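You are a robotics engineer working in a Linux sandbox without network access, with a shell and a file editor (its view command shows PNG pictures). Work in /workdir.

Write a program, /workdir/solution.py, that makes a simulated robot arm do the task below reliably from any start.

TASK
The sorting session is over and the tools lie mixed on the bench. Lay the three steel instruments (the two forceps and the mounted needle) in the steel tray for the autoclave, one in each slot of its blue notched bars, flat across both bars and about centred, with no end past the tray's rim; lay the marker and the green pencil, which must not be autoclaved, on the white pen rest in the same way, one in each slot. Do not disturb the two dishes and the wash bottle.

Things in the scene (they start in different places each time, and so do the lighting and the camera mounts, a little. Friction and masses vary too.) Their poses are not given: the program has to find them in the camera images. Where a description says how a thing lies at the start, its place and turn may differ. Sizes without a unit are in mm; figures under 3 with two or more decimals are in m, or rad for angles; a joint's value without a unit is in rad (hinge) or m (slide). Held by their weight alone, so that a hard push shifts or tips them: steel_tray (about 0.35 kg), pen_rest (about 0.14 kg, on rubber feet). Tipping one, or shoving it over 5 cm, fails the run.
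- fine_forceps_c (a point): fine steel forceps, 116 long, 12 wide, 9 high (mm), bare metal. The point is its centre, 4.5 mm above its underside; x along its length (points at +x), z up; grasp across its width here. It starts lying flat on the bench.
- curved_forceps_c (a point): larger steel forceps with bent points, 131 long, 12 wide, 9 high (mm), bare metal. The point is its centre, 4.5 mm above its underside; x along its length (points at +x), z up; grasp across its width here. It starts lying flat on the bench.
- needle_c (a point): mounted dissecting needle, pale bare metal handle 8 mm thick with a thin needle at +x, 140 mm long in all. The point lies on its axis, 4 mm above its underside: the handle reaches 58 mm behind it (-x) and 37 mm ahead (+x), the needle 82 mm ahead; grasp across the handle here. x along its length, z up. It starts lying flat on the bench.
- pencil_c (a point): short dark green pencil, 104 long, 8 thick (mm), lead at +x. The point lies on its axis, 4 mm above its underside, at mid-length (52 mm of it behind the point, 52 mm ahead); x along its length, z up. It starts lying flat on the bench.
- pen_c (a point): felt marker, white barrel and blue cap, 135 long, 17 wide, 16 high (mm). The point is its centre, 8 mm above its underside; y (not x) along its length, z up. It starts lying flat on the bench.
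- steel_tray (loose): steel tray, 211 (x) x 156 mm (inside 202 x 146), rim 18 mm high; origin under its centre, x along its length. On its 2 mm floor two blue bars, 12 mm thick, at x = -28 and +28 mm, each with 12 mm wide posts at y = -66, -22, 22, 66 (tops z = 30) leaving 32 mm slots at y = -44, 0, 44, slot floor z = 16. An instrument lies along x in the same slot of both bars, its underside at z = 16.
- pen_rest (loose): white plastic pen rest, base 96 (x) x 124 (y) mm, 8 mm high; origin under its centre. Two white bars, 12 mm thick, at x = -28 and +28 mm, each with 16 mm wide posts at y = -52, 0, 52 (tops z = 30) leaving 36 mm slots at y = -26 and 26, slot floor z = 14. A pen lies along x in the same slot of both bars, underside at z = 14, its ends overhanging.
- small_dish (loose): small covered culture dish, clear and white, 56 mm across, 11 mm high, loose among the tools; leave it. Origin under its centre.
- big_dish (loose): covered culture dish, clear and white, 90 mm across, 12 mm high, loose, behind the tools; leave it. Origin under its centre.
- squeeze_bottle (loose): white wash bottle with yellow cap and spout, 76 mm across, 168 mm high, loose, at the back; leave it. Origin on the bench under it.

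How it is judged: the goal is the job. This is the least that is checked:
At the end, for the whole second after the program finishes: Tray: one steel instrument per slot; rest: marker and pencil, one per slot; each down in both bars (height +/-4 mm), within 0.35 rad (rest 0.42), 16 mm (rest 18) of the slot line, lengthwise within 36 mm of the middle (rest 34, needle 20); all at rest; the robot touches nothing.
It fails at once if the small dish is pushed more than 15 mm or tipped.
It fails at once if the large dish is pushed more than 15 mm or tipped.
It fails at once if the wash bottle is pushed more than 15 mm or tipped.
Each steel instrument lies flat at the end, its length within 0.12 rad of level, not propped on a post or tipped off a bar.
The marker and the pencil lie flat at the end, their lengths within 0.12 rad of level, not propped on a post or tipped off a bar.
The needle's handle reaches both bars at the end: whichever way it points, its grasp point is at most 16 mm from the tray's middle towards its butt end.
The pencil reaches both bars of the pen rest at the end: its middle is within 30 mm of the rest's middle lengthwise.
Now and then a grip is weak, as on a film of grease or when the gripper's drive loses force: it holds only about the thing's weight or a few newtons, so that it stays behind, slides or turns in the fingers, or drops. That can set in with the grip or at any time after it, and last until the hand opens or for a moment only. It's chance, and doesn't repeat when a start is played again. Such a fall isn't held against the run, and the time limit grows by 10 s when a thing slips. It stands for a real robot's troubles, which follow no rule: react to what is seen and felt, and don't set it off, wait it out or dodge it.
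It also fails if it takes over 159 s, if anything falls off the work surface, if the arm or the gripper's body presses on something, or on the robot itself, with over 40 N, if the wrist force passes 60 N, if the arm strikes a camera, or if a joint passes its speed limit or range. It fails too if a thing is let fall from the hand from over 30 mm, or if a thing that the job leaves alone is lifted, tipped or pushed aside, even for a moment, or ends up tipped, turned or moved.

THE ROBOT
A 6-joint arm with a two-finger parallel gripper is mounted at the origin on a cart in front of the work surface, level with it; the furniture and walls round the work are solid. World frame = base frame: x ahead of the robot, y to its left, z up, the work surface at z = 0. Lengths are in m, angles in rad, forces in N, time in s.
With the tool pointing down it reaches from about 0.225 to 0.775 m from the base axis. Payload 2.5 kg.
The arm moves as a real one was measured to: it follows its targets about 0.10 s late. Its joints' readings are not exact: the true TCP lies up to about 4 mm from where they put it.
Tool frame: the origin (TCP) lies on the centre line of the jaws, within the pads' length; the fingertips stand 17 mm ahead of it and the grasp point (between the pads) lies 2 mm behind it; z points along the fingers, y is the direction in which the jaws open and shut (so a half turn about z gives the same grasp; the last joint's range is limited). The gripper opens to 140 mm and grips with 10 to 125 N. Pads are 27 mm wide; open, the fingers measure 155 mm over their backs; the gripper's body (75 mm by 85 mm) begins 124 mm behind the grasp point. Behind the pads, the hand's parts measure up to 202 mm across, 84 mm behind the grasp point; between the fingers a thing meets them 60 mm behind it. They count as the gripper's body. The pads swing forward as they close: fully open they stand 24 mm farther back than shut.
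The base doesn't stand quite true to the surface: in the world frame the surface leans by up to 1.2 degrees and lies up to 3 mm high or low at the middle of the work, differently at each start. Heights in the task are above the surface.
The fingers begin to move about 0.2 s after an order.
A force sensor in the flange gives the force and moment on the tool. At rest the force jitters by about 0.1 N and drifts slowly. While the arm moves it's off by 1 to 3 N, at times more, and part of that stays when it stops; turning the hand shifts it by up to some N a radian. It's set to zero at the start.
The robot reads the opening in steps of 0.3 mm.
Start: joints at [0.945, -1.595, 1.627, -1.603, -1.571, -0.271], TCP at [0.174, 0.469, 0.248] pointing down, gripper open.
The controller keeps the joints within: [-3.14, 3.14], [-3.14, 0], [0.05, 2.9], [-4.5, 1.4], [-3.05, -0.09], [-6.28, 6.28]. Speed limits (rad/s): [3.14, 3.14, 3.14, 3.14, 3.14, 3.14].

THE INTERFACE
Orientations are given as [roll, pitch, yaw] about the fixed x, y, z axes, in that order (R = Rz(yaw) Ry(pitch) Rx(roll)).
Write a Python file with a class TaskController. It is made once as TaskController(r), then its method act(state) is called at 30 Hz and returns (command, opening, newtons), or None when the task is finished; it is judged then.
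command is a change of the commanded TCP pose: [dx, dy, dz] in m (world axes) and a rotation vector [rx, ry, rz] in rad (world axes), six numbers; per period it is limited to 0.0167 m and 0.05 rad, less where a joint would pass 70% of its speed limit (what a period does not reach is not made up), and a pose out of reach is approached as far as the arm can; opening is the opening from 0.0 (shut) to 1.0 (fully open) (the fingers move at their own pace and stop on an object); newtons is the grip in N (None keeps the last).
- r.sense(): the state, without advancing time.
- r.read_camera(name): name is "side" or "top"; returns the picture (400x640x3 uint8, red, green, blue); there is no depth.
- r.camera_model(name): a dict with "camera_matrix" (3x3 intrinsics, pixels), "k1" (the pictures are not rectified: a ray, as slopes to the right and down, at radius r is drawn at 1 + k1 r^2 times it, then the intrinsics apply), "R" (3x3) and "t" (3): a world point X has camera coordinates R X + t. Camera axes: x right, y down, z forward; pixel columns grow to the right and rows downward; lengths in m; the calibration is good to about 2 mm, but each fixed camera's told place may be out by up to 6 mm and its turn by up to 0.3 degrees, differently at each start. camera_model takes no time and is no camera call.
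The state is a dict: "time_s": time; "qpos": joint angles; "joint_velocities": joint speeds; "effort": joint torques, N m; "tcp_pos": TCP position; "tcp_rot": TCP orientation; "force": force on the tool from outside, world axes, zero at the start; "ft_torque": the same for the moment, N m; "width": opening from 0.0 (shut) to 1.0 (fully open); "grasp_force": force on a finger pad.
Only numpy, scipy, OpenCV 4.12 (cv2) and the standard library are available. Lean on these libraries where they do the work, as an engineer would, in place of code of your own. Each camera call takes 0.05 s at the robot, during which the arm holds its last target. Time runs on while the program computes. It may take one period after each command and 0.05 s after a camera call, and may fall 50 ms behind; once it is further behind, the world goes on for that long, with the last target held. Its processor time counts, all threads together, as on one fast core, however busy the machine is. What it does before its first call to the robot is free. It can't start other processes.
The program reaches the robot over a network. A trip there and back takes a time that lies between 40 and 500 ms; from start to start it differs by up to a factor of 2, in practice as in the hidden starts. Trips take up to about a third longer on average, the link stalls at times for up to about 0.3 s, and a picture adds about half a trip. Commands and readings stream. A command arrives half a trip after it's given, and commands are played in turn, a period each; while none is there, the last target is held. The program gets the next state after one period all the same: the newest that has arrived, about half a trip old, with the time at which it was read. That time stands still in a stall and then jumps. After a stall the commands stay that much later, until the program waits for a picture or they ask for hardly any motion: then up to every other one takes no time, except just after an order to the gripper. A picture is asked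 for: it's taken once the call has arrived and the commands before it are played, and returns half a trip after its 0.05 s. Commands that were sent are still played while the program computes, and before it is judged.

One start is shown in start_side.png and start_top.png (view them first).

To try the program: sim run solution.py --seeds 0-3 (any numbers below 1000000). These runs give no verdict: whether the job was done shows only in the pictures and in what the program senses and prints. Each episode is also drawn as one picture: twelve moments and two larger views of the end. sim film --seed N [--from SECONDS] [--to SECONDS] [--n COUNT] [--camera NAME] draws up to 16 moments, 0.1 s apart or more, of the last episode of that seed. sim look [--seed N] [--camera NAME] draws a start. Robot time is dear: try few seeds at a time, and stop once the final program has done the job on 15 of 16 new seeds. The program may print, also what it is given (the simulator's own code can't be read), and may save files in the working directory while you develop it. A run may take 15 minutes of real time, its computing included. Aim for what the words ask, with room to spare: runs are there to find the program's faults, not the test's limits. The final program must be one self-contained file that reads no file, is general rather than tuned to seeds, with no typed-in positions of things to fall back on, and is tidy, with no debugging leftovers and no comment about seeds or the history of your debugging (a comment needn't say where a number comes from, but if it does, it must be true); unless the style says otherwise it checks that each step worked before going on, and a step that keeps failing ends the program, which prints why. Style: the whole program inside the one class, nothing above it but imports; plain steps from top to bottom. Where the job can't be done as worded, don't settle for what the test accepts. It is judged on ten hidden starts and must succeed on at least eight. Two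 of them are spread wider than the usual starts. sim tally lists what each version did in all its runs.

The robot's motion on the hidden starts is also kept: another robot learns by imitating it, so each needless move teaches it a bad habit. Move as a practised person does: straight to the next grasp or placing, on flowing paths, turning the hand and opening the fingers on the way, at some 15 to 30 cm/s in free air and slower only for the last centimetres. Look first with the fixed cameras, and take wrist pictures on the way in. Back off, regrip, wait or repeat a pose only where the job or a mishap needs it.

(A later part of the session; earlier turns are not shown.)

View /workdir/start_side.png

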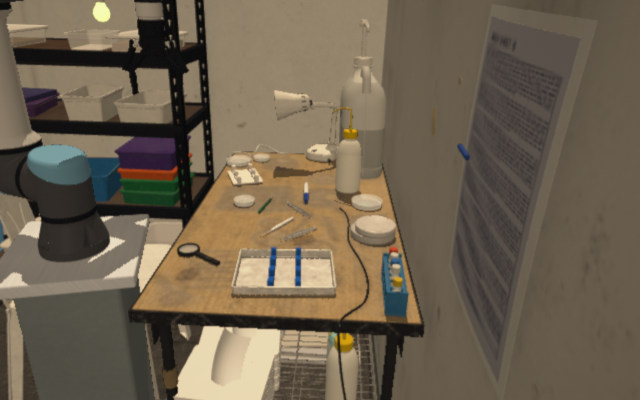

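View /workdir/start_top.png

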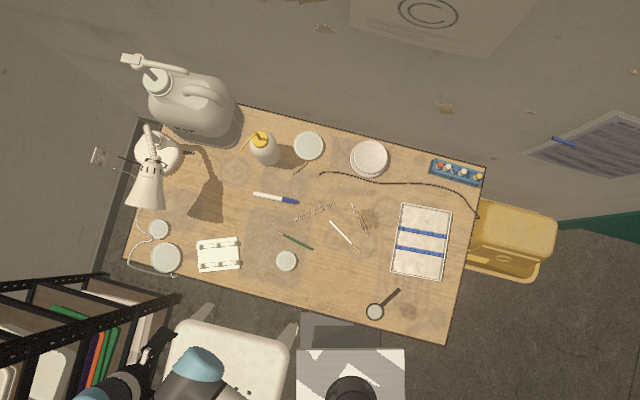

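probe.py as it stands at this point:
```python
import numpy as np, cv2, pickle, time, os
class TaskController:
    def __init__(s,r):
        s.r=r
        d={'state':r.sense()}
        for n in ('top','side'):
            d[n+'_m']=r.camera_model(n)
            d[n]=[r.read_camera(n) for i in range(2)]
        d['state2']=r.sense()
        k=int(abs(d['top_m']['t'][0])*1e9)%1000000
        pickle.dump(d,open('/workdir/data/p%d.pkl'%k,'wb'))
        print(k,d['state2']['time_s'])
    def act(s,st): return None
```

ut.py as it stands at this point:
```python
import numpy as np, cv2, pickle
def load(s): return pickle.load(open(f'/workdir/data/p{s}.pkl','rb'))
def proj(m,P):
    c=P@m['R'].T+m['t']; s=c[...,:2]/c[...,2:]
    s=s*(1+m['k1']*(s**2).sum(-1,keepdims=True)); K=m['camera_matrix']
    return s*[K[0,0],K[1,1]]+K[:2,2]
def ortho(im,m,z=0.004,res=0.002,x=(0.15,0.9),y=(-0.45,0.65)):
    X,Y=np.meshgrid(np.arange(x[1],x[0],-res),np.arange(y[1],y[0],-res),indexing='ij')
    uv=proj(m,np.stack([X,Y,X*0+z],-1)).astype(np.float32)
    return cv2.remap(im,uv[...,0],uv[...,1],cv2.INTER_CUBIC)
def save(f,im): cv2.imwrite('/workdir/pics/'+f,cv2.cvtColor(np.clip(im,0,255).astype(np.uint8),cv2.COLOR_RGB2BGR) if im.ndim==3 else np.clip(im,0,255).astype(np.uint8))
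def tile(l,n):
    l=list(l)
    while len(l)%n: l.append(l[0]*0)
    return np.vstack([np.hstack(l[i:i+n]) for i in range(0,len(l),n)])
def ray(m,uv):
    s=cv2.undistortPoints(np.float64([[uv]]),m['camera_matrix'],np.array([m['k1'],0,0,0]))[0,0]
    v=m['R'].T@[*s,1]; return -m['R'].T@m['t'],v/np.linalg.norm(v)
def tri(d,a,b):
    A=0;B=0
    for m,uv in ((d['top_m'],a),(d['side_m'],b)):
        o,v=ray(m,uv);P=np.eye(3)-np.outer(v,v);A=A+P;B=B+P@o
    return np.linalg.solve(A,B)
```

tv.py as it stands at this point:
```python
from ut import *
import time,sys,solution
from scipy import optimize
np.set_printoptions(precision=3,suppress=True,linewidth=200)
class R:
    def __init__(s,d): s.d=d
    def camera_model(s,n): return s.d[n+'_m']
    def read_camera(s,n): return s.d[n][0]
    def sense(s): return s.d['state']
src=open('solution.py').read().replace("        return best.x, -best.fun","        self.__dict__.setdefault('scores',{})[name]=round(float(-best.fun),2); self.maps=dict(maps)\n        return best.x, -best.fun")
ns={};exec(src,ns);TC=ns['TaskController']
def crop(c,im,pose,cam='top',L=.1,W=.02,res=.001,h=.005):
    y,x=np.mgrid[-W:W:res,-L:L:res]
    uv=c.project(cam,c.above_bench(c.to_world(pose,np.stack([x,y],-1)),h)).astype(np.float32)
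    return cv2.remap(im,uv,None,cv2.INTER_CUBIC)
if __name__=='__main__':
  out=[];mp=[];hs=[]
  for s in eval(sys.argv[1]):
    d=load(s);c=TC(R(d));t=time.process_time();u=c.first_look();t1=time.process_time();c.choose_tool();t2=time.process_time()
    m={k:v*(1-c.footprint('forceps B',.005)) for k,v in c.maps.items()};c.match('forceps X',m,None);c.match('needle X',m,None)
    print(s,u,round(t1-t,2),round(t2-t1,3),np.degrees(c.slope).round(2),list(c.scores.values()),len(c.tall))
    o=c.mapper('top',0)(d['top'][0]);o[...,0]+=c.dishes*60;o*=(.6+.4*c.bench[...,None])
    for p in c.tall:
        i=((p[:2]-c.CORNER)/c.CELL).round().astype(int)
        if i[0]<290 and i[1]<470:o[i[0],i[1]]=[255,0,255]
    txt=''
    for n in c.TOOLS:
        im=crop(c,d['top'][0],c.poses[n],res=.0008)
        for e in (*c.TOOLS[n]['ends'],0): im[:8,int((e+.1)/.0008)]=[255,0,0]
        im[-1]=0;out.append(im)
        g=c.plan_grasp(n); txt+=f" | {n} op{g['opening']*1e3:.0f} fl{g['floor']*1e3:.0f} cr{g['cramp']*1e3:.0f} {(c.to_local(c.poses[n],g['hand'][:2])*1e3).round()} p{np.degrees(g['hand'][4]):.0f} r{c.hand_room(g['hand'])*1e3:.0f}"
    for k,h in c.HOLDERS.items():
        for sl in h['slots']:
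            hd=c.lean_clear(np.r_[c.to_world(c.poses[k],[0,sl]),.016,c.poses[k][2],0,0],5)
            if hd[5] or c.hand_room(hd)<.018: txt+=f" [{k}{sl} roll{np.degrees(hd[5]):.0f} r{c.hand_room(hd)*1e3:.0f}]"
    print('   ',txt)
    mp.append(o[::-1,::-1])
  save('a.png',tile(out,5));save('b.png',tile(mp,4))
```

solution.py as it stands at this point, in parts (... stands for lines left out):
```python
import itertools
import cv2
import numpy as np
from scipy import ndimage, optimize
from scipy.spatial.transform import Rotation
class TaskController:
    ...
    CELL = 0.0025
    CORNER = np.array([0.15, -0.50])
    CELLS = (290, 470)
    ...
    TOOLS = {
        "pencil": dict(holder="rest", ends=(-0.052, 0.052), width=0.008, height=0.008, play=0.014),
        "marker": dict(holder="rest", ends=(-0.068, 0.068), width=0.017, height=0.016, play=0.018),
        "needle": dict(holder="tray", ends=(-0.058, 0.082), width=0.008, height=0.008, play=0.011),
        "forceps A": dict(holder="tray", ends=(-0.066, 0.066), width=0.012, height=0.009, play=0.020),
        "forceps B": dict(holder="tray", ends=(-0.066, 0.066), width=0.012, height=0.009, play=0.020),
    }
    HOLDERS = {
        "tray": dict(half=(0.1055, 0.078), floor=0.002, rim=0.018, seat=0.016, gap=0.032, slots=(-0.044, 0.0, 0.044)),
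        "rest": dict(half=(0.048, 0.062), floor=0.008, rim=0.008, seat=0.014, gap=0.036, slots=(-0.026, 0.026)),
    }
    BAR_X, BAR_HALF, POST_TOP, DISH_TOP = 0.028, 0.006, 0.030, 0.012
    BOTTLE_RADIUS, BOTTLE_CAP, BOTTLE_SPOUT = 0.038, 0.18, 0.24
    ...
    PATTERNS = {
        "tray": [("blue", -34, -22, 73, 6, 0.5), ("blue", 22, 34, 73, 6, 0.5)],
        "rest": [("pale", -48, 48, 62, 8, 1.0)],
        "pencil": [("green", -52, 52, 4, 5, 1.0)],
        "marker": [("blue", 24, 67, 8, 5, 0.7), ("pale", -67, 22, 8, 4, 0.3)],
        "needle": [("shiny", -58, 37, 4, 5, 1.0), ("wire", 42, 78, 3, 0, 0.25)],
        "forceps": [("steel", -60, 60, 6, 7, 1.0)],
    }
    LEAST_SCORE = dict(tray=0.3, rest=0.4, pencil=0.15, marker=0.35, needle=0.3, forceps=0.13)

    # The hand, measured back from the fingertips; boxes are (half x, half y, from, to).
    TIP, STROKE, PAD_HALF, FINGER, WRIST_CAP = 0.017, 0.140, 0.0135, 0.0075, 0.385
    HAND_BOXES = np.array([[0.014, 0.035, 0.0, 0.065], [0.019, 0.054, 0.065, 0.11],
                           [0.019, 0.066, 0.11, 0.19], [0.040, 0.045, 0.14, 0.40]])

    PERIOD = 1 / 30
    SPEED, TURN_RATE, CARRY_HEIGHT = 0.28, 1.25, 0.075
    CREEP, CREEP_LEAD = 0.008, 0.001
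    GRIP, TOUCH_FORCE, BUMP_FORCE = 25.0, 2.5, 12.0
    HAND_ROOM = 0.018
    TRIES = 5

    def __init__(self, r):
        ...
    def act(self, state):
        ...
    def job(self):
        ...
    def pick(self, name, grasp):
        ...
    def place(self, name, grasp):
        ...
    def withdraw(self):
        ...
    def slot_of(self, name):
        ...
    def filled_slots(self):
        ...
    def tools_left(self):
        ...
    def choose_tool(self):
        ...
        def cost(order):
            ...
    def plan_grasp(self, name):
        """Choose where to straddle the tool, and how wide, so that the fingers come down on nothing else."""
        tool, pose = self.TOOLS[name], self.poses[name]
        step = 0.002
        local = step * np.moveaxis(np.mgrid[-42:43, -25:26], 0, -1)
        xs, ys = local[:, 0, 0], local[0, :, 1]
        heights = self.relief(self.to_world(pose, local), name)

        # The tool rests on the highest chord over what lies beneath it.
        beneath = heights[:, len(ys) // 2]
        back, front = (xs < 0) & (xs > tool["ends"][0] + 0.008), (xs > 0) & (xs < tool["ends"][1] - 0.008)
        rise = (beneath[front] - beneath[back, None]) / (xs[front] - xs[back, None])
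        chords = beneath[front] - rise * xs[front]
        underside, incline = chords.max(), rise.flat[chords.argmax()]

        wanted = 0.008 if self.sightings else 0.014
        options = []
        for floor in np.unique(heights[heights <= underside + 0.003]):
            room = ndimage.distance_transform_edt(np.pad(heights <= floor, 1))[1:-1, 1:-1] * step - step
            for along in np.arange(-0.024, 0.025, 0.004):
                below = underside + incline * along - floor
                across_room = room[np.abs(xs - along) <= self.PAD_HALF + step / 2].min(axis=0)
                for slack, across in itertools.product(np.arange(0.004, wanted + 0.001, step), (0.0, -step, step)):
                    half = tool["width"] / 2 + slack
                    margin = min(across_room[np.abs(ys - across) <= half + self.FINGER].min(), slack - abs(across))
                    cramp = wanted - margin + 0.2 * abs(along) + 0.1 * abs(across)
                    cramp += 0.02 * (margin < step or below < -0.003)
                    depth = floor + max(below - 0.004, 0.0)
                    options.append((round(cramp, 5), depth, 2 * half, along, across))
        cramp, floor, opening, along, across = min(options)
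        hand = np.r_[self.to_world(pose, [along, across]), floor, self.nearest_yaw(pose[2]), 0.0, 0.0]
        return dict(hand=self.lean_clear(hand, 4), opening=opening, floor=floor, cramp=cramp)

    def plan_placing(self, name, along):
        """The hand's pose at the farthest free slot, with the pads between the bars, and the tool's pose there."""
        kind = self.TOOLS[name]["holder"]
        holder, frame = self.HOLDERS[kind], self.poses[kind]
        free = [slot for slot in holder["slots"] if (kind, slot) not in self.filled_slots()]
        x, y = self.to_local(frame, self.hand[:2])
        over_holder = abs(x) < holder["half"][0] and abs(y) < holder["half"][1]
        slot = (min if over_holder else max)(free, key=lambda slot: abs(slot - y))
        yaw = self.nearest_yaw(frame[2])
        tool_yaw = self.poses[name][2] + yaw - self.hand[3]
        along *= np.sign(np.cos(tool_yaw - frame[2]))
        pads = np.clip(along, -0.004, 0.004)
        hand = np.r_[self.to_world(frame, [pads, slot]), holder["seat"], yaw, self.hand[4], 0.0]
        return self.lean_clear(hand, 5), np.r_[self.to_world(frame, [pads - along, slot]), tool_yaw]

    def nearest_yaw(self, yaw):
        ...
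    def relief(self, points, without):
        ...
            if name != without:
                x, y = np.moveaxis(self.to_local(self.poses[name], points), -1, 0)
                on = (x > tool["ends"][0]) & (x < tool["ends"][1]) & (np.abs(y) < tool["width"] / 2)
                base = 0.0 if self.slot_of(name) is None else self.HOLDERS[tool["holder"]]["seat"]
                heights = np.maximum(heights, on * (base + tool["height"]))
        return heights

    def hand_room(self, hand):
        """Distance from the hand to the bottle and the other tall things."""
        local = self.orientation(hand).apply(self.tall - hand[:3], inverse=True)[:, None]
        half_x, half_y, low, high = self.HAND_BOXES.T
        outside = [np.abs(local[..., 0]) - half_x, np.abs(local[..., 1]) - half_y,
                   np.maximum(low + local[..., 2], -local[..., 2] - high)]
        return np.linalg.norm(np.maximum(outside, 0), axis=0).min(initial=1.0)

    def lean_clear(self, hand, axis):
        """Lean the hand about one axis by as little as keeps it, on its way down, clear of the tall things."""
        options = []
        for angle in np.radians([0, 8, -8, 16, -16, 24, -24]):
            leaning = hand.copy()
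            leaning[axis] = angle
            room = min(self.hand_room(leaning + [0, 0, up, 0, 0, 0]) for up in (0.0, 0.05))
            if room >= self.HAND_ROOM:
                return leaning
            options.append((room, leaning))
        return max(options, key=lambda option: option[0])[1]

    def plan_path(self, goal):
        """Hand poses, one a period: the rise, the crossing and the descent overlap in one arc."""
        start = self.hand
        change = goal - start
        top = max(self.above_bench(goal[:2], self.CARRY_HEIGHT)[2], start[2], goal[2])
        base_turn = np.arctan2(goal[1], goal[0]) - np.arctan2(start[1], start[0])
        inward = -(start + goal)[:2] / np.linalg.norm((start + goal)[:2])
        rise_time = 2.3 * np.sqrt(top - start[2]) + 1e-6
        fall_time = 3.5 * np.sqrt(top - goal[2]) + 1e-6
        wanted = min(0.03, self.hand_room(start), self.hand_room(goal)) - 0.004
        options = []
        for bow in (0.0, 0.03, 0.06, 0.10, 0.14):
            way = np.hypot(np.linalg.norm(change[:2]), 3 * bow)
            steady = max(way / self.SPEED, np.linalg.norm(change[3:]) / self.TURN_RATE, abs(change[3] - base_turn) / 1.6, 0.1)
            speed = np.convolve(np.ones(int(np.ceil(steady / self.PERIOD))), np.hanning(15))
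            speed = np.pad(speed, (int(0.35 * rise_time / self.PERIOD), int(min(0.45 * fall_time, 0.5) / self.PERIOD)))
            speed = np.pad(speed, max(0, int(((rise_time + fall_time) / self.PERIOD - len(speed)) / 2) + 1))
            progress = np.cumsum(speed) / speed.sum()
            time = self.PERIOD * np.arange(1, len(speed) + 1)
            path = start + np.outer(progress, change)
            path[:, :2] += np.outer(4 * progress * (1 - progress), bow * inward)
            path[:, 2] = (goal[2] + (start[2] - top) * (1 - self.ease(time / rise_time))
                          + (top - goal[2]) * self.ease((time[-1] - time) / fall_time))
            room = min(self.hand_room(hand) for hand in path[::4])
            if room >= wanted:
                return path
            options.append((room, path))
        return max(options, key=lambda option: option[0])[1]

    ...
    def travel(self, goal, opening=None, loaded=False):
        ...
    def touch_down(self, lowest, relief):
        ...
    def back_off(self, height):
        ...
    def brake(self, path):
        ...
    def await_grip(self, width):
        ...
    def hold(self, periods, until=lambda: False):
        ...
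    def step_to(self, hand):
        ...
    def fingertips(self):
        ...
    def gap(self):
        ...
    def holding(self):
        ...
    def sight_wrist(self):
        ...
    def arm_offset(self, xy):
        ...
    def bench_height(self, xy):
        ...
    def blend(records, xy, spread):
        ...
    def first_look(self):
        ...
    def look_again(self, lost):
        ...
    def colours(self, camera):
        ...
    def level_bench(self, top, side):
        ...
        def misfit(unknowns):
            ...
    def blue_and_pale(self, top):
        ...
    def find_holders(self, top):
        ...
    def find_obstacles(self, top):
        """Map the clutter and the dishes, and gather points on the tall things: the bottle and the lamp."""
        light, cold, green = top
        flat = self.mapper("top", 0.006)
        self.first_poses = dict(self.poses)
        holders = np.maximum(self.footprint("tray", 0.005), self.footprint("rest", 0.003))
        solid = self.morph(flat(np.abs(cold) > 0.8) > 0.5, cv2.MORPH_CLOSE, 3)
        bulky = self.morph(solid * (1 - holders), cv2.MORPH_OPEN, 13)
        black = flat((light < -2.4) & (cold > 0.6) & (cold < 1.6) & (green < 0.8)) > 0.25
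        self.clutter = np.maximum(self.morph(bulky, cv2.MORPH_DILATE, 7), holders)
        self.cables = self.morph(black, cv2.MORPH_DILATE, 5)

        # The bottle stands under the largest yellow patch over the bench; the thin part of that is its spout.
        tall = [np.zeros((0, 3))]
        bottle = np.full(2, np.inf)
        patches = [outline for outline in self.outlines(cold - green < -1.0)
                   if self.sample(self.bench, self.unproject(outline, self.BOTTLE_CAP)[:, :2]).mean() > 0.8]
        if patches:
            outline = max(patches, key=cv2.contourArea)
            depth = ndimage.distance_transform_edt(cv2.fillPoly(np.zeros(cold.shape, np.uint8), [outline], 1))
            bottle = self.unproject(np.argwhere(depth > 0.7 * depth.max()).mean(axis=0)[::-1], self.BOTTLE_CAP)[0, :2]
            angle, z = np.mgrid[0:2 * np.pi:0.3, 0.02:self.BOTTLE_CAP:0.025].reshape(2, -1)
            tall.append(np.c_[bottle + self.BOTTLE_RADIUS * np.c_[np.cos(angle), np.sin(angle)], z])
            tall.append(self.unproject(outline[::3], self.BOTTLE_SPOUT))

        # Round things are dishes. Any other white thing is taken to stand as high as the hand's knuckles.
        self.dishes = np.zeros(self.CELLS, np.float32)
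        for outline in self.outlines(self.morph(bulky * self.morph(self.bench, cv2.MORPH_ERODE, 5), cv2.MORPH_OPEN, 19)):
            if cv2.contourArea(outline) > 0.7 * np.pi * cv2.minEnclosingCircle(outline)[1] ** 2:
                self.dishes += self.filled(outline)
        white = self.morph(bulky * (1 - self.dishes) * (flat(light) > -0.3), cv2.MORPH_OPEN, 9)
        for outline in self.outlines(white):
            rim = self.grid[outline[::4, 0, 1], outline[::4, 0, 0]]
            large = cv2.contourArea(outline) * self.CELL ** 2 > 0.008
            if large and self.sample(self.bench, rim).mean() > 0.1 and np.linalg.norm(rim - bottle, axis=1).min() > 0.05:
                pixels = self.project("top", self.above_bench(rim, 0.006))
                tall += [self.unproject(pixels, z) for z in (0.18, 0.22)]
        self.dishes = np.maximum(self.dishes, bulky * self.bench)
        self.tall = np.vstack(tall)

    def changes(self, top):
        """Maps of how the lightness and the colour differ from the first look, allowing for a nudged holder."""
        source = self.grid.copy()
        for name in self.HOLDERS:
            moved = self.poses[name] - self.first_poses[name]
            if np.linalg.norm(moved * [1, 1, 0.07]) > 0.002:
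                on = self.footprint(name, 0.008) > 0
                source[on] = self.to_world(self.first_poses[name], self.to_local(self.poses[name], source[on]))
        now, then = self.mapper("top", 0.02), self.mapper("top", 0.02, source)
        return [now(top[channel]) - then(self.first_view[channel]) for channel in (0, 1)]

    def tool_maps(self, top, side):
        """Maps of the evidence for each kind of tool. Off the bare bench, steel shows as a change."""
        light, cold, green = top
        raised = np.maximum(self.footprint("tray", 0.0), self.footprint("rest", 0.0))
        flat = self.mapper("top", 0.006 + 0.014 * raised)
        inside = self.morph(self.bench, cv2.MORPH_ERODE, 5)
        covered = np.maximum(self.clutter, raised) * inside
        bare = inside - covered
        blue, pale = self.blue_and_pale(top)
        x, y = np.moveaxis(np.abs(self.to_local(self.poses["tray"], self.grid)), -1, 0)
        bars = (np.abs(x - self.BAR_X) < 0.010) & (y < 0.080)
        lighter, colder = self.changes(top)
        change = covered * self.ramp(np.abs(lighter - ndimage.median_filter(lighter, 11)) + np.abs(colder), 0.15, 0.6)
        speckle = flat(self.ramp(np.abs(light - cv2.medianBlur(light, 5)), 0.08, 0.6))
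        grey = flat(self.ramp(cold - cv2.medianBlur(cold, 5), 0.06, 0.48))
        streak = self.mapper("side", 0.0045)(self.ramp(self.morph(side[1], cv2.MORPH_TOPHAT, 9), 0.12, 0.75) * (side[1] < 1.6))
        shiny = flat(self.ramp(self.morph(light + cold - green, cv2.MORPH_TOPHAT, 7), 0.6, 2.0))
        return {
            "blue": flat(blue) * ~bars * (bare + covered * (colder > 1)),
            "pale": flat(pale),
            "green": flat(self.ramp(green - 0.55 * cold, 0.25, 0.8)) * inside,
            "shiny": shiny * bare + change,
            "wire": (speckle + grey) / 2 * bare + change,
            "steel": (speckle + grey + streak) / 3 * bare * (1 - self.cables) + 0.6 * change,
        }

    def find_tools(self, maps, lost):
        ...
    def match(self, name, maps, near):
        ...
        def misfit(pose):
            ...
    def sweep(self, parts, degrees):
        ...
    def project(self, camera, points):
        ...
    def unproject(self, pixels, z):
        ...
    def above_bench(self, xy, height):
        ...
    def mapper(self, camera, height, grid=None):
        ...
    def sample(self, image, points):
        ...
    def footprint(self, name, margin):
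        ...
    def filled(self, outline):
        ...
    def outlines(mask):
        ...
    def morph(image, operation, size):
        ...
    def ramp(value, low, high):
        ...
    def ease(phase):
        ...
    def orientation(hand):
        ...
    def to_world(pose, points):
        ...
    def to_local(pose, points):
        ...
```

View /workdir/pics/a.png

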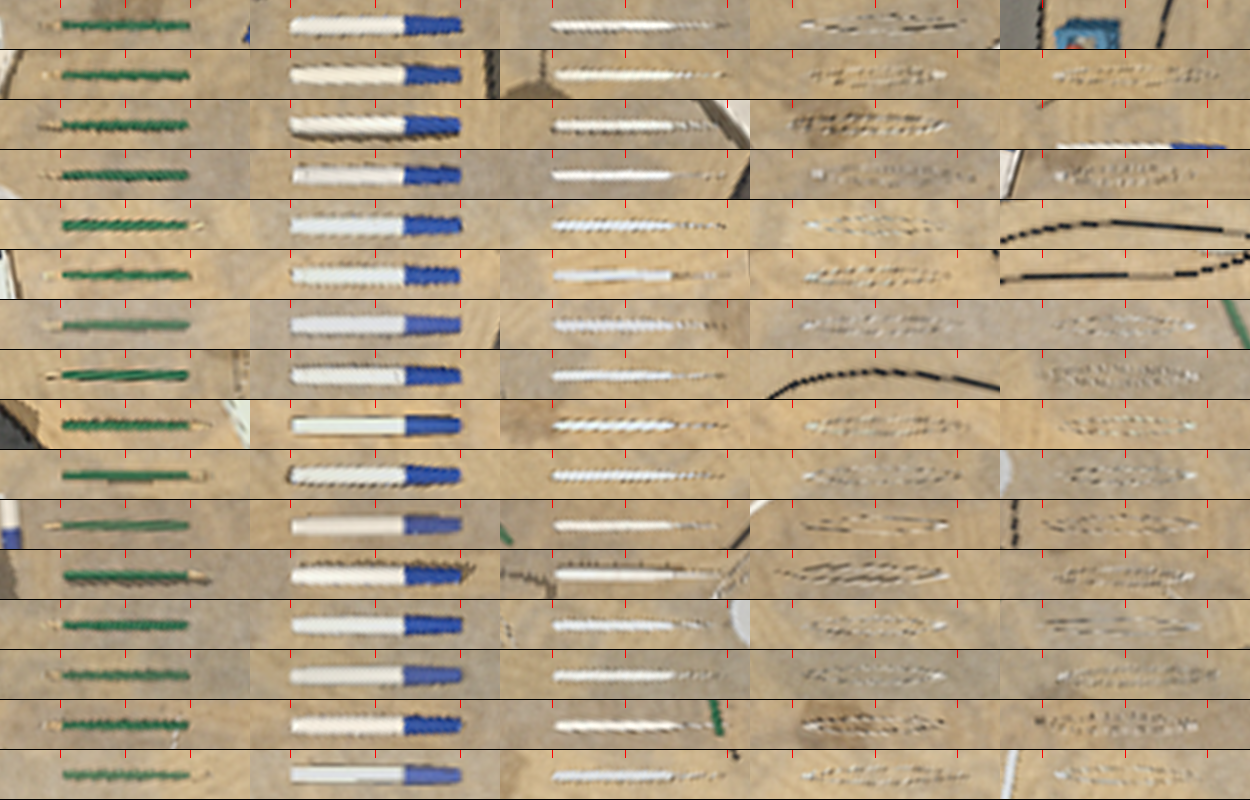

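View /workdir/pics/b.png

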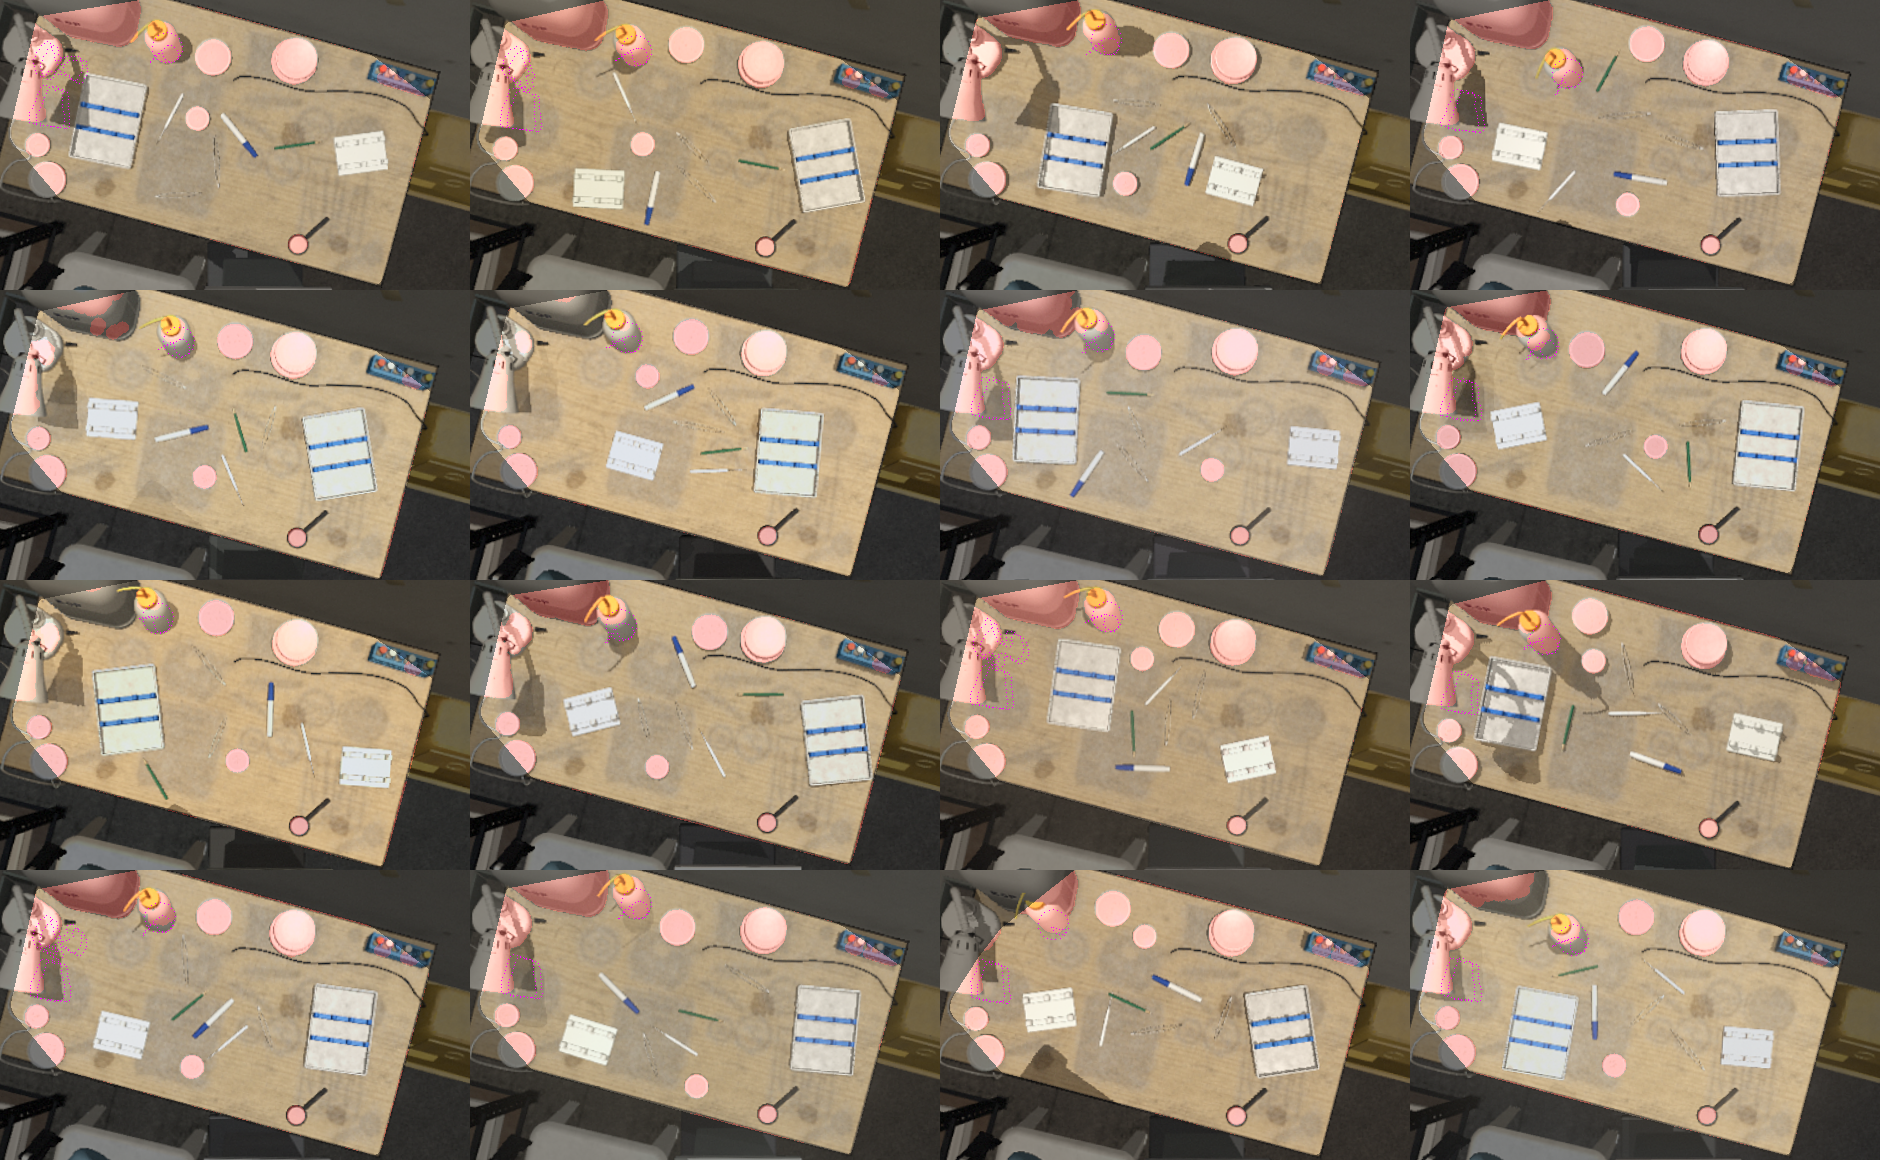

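```bash
cd /workdir; sim run probe.py --seeds 16-39 | grep -v peaks > log0; python3 - <<'E'
import re,os
t=open('log0').read()
for s,k in re.findall(r'seed (\d+):.*\n.*\n\s+(\d+)',t): os.rename(f'data/p{k}.pkl',f'data/p{s}.pkl')
s=open('solution.py').read()
def rep(a,b):
    global s
    assert s.count(a)==1,a
    s=s.replace(a,b)
a=s.index('        solid = self.morph(flat(np.abs');b=s.index('        # The bottle stands')
s=s[:a]+'''        solid = self.morph(flat((np.abs(cold) > 0.8) | (light + cold > 0.9)) > 0.5, cv2.MORPH_CLOSE, 3)
        solid = np.maximum(solid, self.morph(flat(cold > 2.2) > 0.5, cv2.MORPH_CLOSE, 9))
        bulky = self.morph(solid * (1 - holders), cv2.MORPH_OPEN, 13)
        self.dishes = bulky * self.bench
        self.clutter = np.maximum(self.morph(bulky, cv2.MORPH_DILATE, 9), holders)

        # Cables are dark lines longer than any tool.
        dark = self.morph(flat(self.morph(light, cv2.MORPH_BLACKHAT, 7) > 1.5) > 0.3, cv2.MORPH_DILATE, 7)
        self.cables = np.zeros(self.CELLS, np.float32)
        labels, _ = ndimage.label(dark * (1 - self.clutter))
        for label, box in enumerate(ndimage.find_objects(labels), 1):
            if np.hypot(*labels[box].shape) * self.CELL > 0.19:
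                self.cables[labels == label] = 1

'''+s[b:]
a=s.index('        # Round things are dishes');b=s.index('    def changes')
s=s[:a]+'''        # Any other white thing that is not round like a dish is taken to stand as high as the hand's knuckles.
        for outline in self.outlines(self.morph(bulky * (flat(light) > -0.5), cv2.MORPH_OPEN, 13)):
            rim = self.grid[outline[::4, 0, 1], outline[::4, 0, 0]]
            is_round = cv2.contourArea(outline) > 0.72 * np.pi * cv2.minEnclosingCircle(outline)[1] ** 2
            if not is_round and self.sample(self.bench, rim).mean() > 0.1 and np.linalg.norm(rim - bottle, axis=1).min() > 0.07:
                pixels = self.project("top", self.above_bench(rim, 0.006))
                tall += [self.unproject(pixels, z) for z in (0.18, 0.22)]
        self.tall = np.vstack(tall)

'''+s[b:]
rep('''        inside = self.morph(self.bench, cv2.MORPH_ERODE, 5)''','''        inside = self.morph(self.bench, cv2.MORPH_ERODE, 7)''')
rep('''0.12, 0.75) * (side[1] < 1.6))
''','''0.08, 0.45) * (side[1] < 1.6))
        streak *= self.ramp(cv2.GaussianBlur(speckle + grey, None, 1.5), 0.08, 0.3)
        black = flat(self.ramp(self.morph(light, cv2.MORPH_BLACKHAT, 9), 1.2, 2.4))
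''')
rep('''(speckle + grey + streak) / 3 * bare * (1 - self.cables)''','''((speckle + grey + streak) / 3 - 0.7 * black) * bare * (1 - self.cables)''')
rep('0.08, 0.6))','0.08, 0.45))'); rep('0.06, 0.48))','0.06, 0.36))')
# hand model
rep('''    # The hand, measured back from the fingertips; boxes are (half x, half y, from, to).''','''    # The hand, measured back from the fingertips; boxes are (half x, half y when shut, share of the opening, from, to).''')
a=s.index('    HAND_BOXES');b=s.index('    PERIOD')
s=s[:a]+'''    HAND_BOXES = np.array([[0.014, 0.013, 0.5, 0.0, 0.065], [0.014, 0.034, 0.5, 0.065, 0.10], [0.015, 0.050, 0.25, 0.10, 0.135],
                           [0.018, 0.065, 0.0, 0.135, 0.19], [0.040, 0.045, 0.0, 0.14, 0.40]])

'''+s[b:]
rep('def hand_room(self, hand):','def hand_room(self, hand, opening=0.028):')
rep('half_x, half_y, low, high =','half_x, half_y, share, low, high =')
rep('np.abs(local[..., 1]) - half_y,','np.abs(local[..., 1]) - half_y - share * opening,')
a=s.index('    def lean_clear');b=s.index('    def plan_path')
s=s[:a]+'''    def lean_clear(self, hand, axis, opening):
        """The least lean about one axis that keeps the descending hand clear of the tall things, and the room it still lacks."""
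        options = []
        for angle in np.radians([0, 8, -8, 16, -16, 24, -24] + [32, -32] * (axis == self.PITCH)):
            leaning = hand.copy()
            leaning[axis] = angle
            room = min(self.hand_room(leaning + [0, 0, up, 0, 0, 0], opening) for up in (0.0, 0.05))
            if room >= self.HAND_ROOM:
                return angle, 0.0
            options.append((angle, self.HAND_ROOM - room))
        return min(options, key=lambda option: option[1])

'''+s[b:]
rep('''        return self.lean_clear(hand, 5), np.r_''','''        hand[self.ROLL], _ = self.lean_clear(hand, self.ROLL, 0.028)
        return hand, np.r_''')
rep('''        pads = np.clip(along, -0.004, 0.004)
''','''        between_bars = 0.008 * np.sin(self.hand[self.PITCH]) * np.cos(yaw - frame[2])
        pads = np.clip(along, between_bars - 0.004, between_bars + 0.004)
''')
a=s.index('        wanted = 0.008 if');b=s.index('    def plan_placing')
s=s[:a]+'''        wanted = 0.008 if self.sightings else 0.014
        yaw = self.nearest_yaw(pose[2])
        leans = {along: self.lean_clear(np.r_[self.to_world(pose, [along, 0]), underside, yaw, 0, 0], self.PITCH,
                                        tool["width"] + 2 * wanted) for along in np.arange(-0.024, 0.025, 0.004)}
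        options = []
        for floor in np.unique(heights[heights <= underside + 0.003]):
            room = ndimage.distance_transform_edt(np.pad(heights <= floor, 1))[1:-1, 1:-1] * step - step
            for along, (pitch, lack) in leans.items():
                below = underside + incline * along - floor
                across_room = room[np.abs(xs - along) <= self.PAD_HALF + step / 2].min(axis=0)
                for slack, across in itertools.product(np.arange(0.004, wanted + 0.001, step), (0.0, -step, step)):
                    half = tool["width"] / 2 + slack
                    margin = min(across_room[np.abs(ys - across) <= half + self.FINGER].min(), slack - abs(across))
                    cramp = (wanted - margin) ** 2 / wanted + 0.4 * abs(along) + 0.1 * abs(across) + lack
                    cramp += 0.03 * (margin < step or below < -0.003)
                    options.append((round(cramp, 5), floor + max(below - 0.004, 0.0), 2 * half, along, across, pitch))
        cramp, floor, opening, along, across, pitch = min(options)
        return dict(hand=np.r_[self.to_world(pose, [along, across]), floor, yaw, pitch, 0.0], opening=opening, floor=floor, cramp=cramp)

'''+s[b:]
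rep('    PERIOD = 1 / 30\n','    YAW, PITCH, ROLL = 3, 4, 5\n    PERIOD = 1 / 30\n')
for v in ('goal','self.hand'):
    for i,n in ((3,'YAW'),(4,'PITCH'),(5,'ROLL')): s=s.replace(f'{v}[{i}]',f'{v}[self.{n}]')
s=s.replace('change[3] -','change[self.YAW] -')
open('solution.py','w').write(s)
s=open('tv.py').read()
rep("c.match('forceps X',m,None);c.match('needle X',m,None)","fx=c.match('forceps X',m,None)[0];nx=c.match('needle X',m,None)[0]")
rep("    for k,h in c.HOLDERS","    out+=[crop(c,d['top'][0],p,res=.0008) for p in (fx,nx)]\n    for k,h in c.HOLDERS")
rep("g=c.plan_grasp(n); txt+=","c.sightings=[(0,0,0,0)];g=c.plan_grasp(n)\n        if g['cramp']>0.0001 or g['hand'][4]: txt+=")
rep("tile(out,5)","tile(out,7)");rep("tile(mp,4)","tile(mp[-24:],4)")
open('tv.py','w').write(s)
E
OMP_NUM_THREADS=1 python3 tv.py 'range(40)'
```

View /workdir/pics/a.png

View /workdir/pics/b.png

```text
0 [] 0.83 0.025 [0.05 0.54] [0.77, 0.96, 0.63, 0.75, 0.81, 0.28, 0.23, 0.17, 0.19] 379
Traceback (most recent call last):
  File "/workdir/tv.py", line 36, in <module>
    hd=c.lean_clear(np.r_[c.to_world(c.poses[k],[0,sl]),.016,c.poses[k][2],0,0],5)
TypeError: TaskController.lean_clear() missing 1 required positional argument: 'opening'
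```

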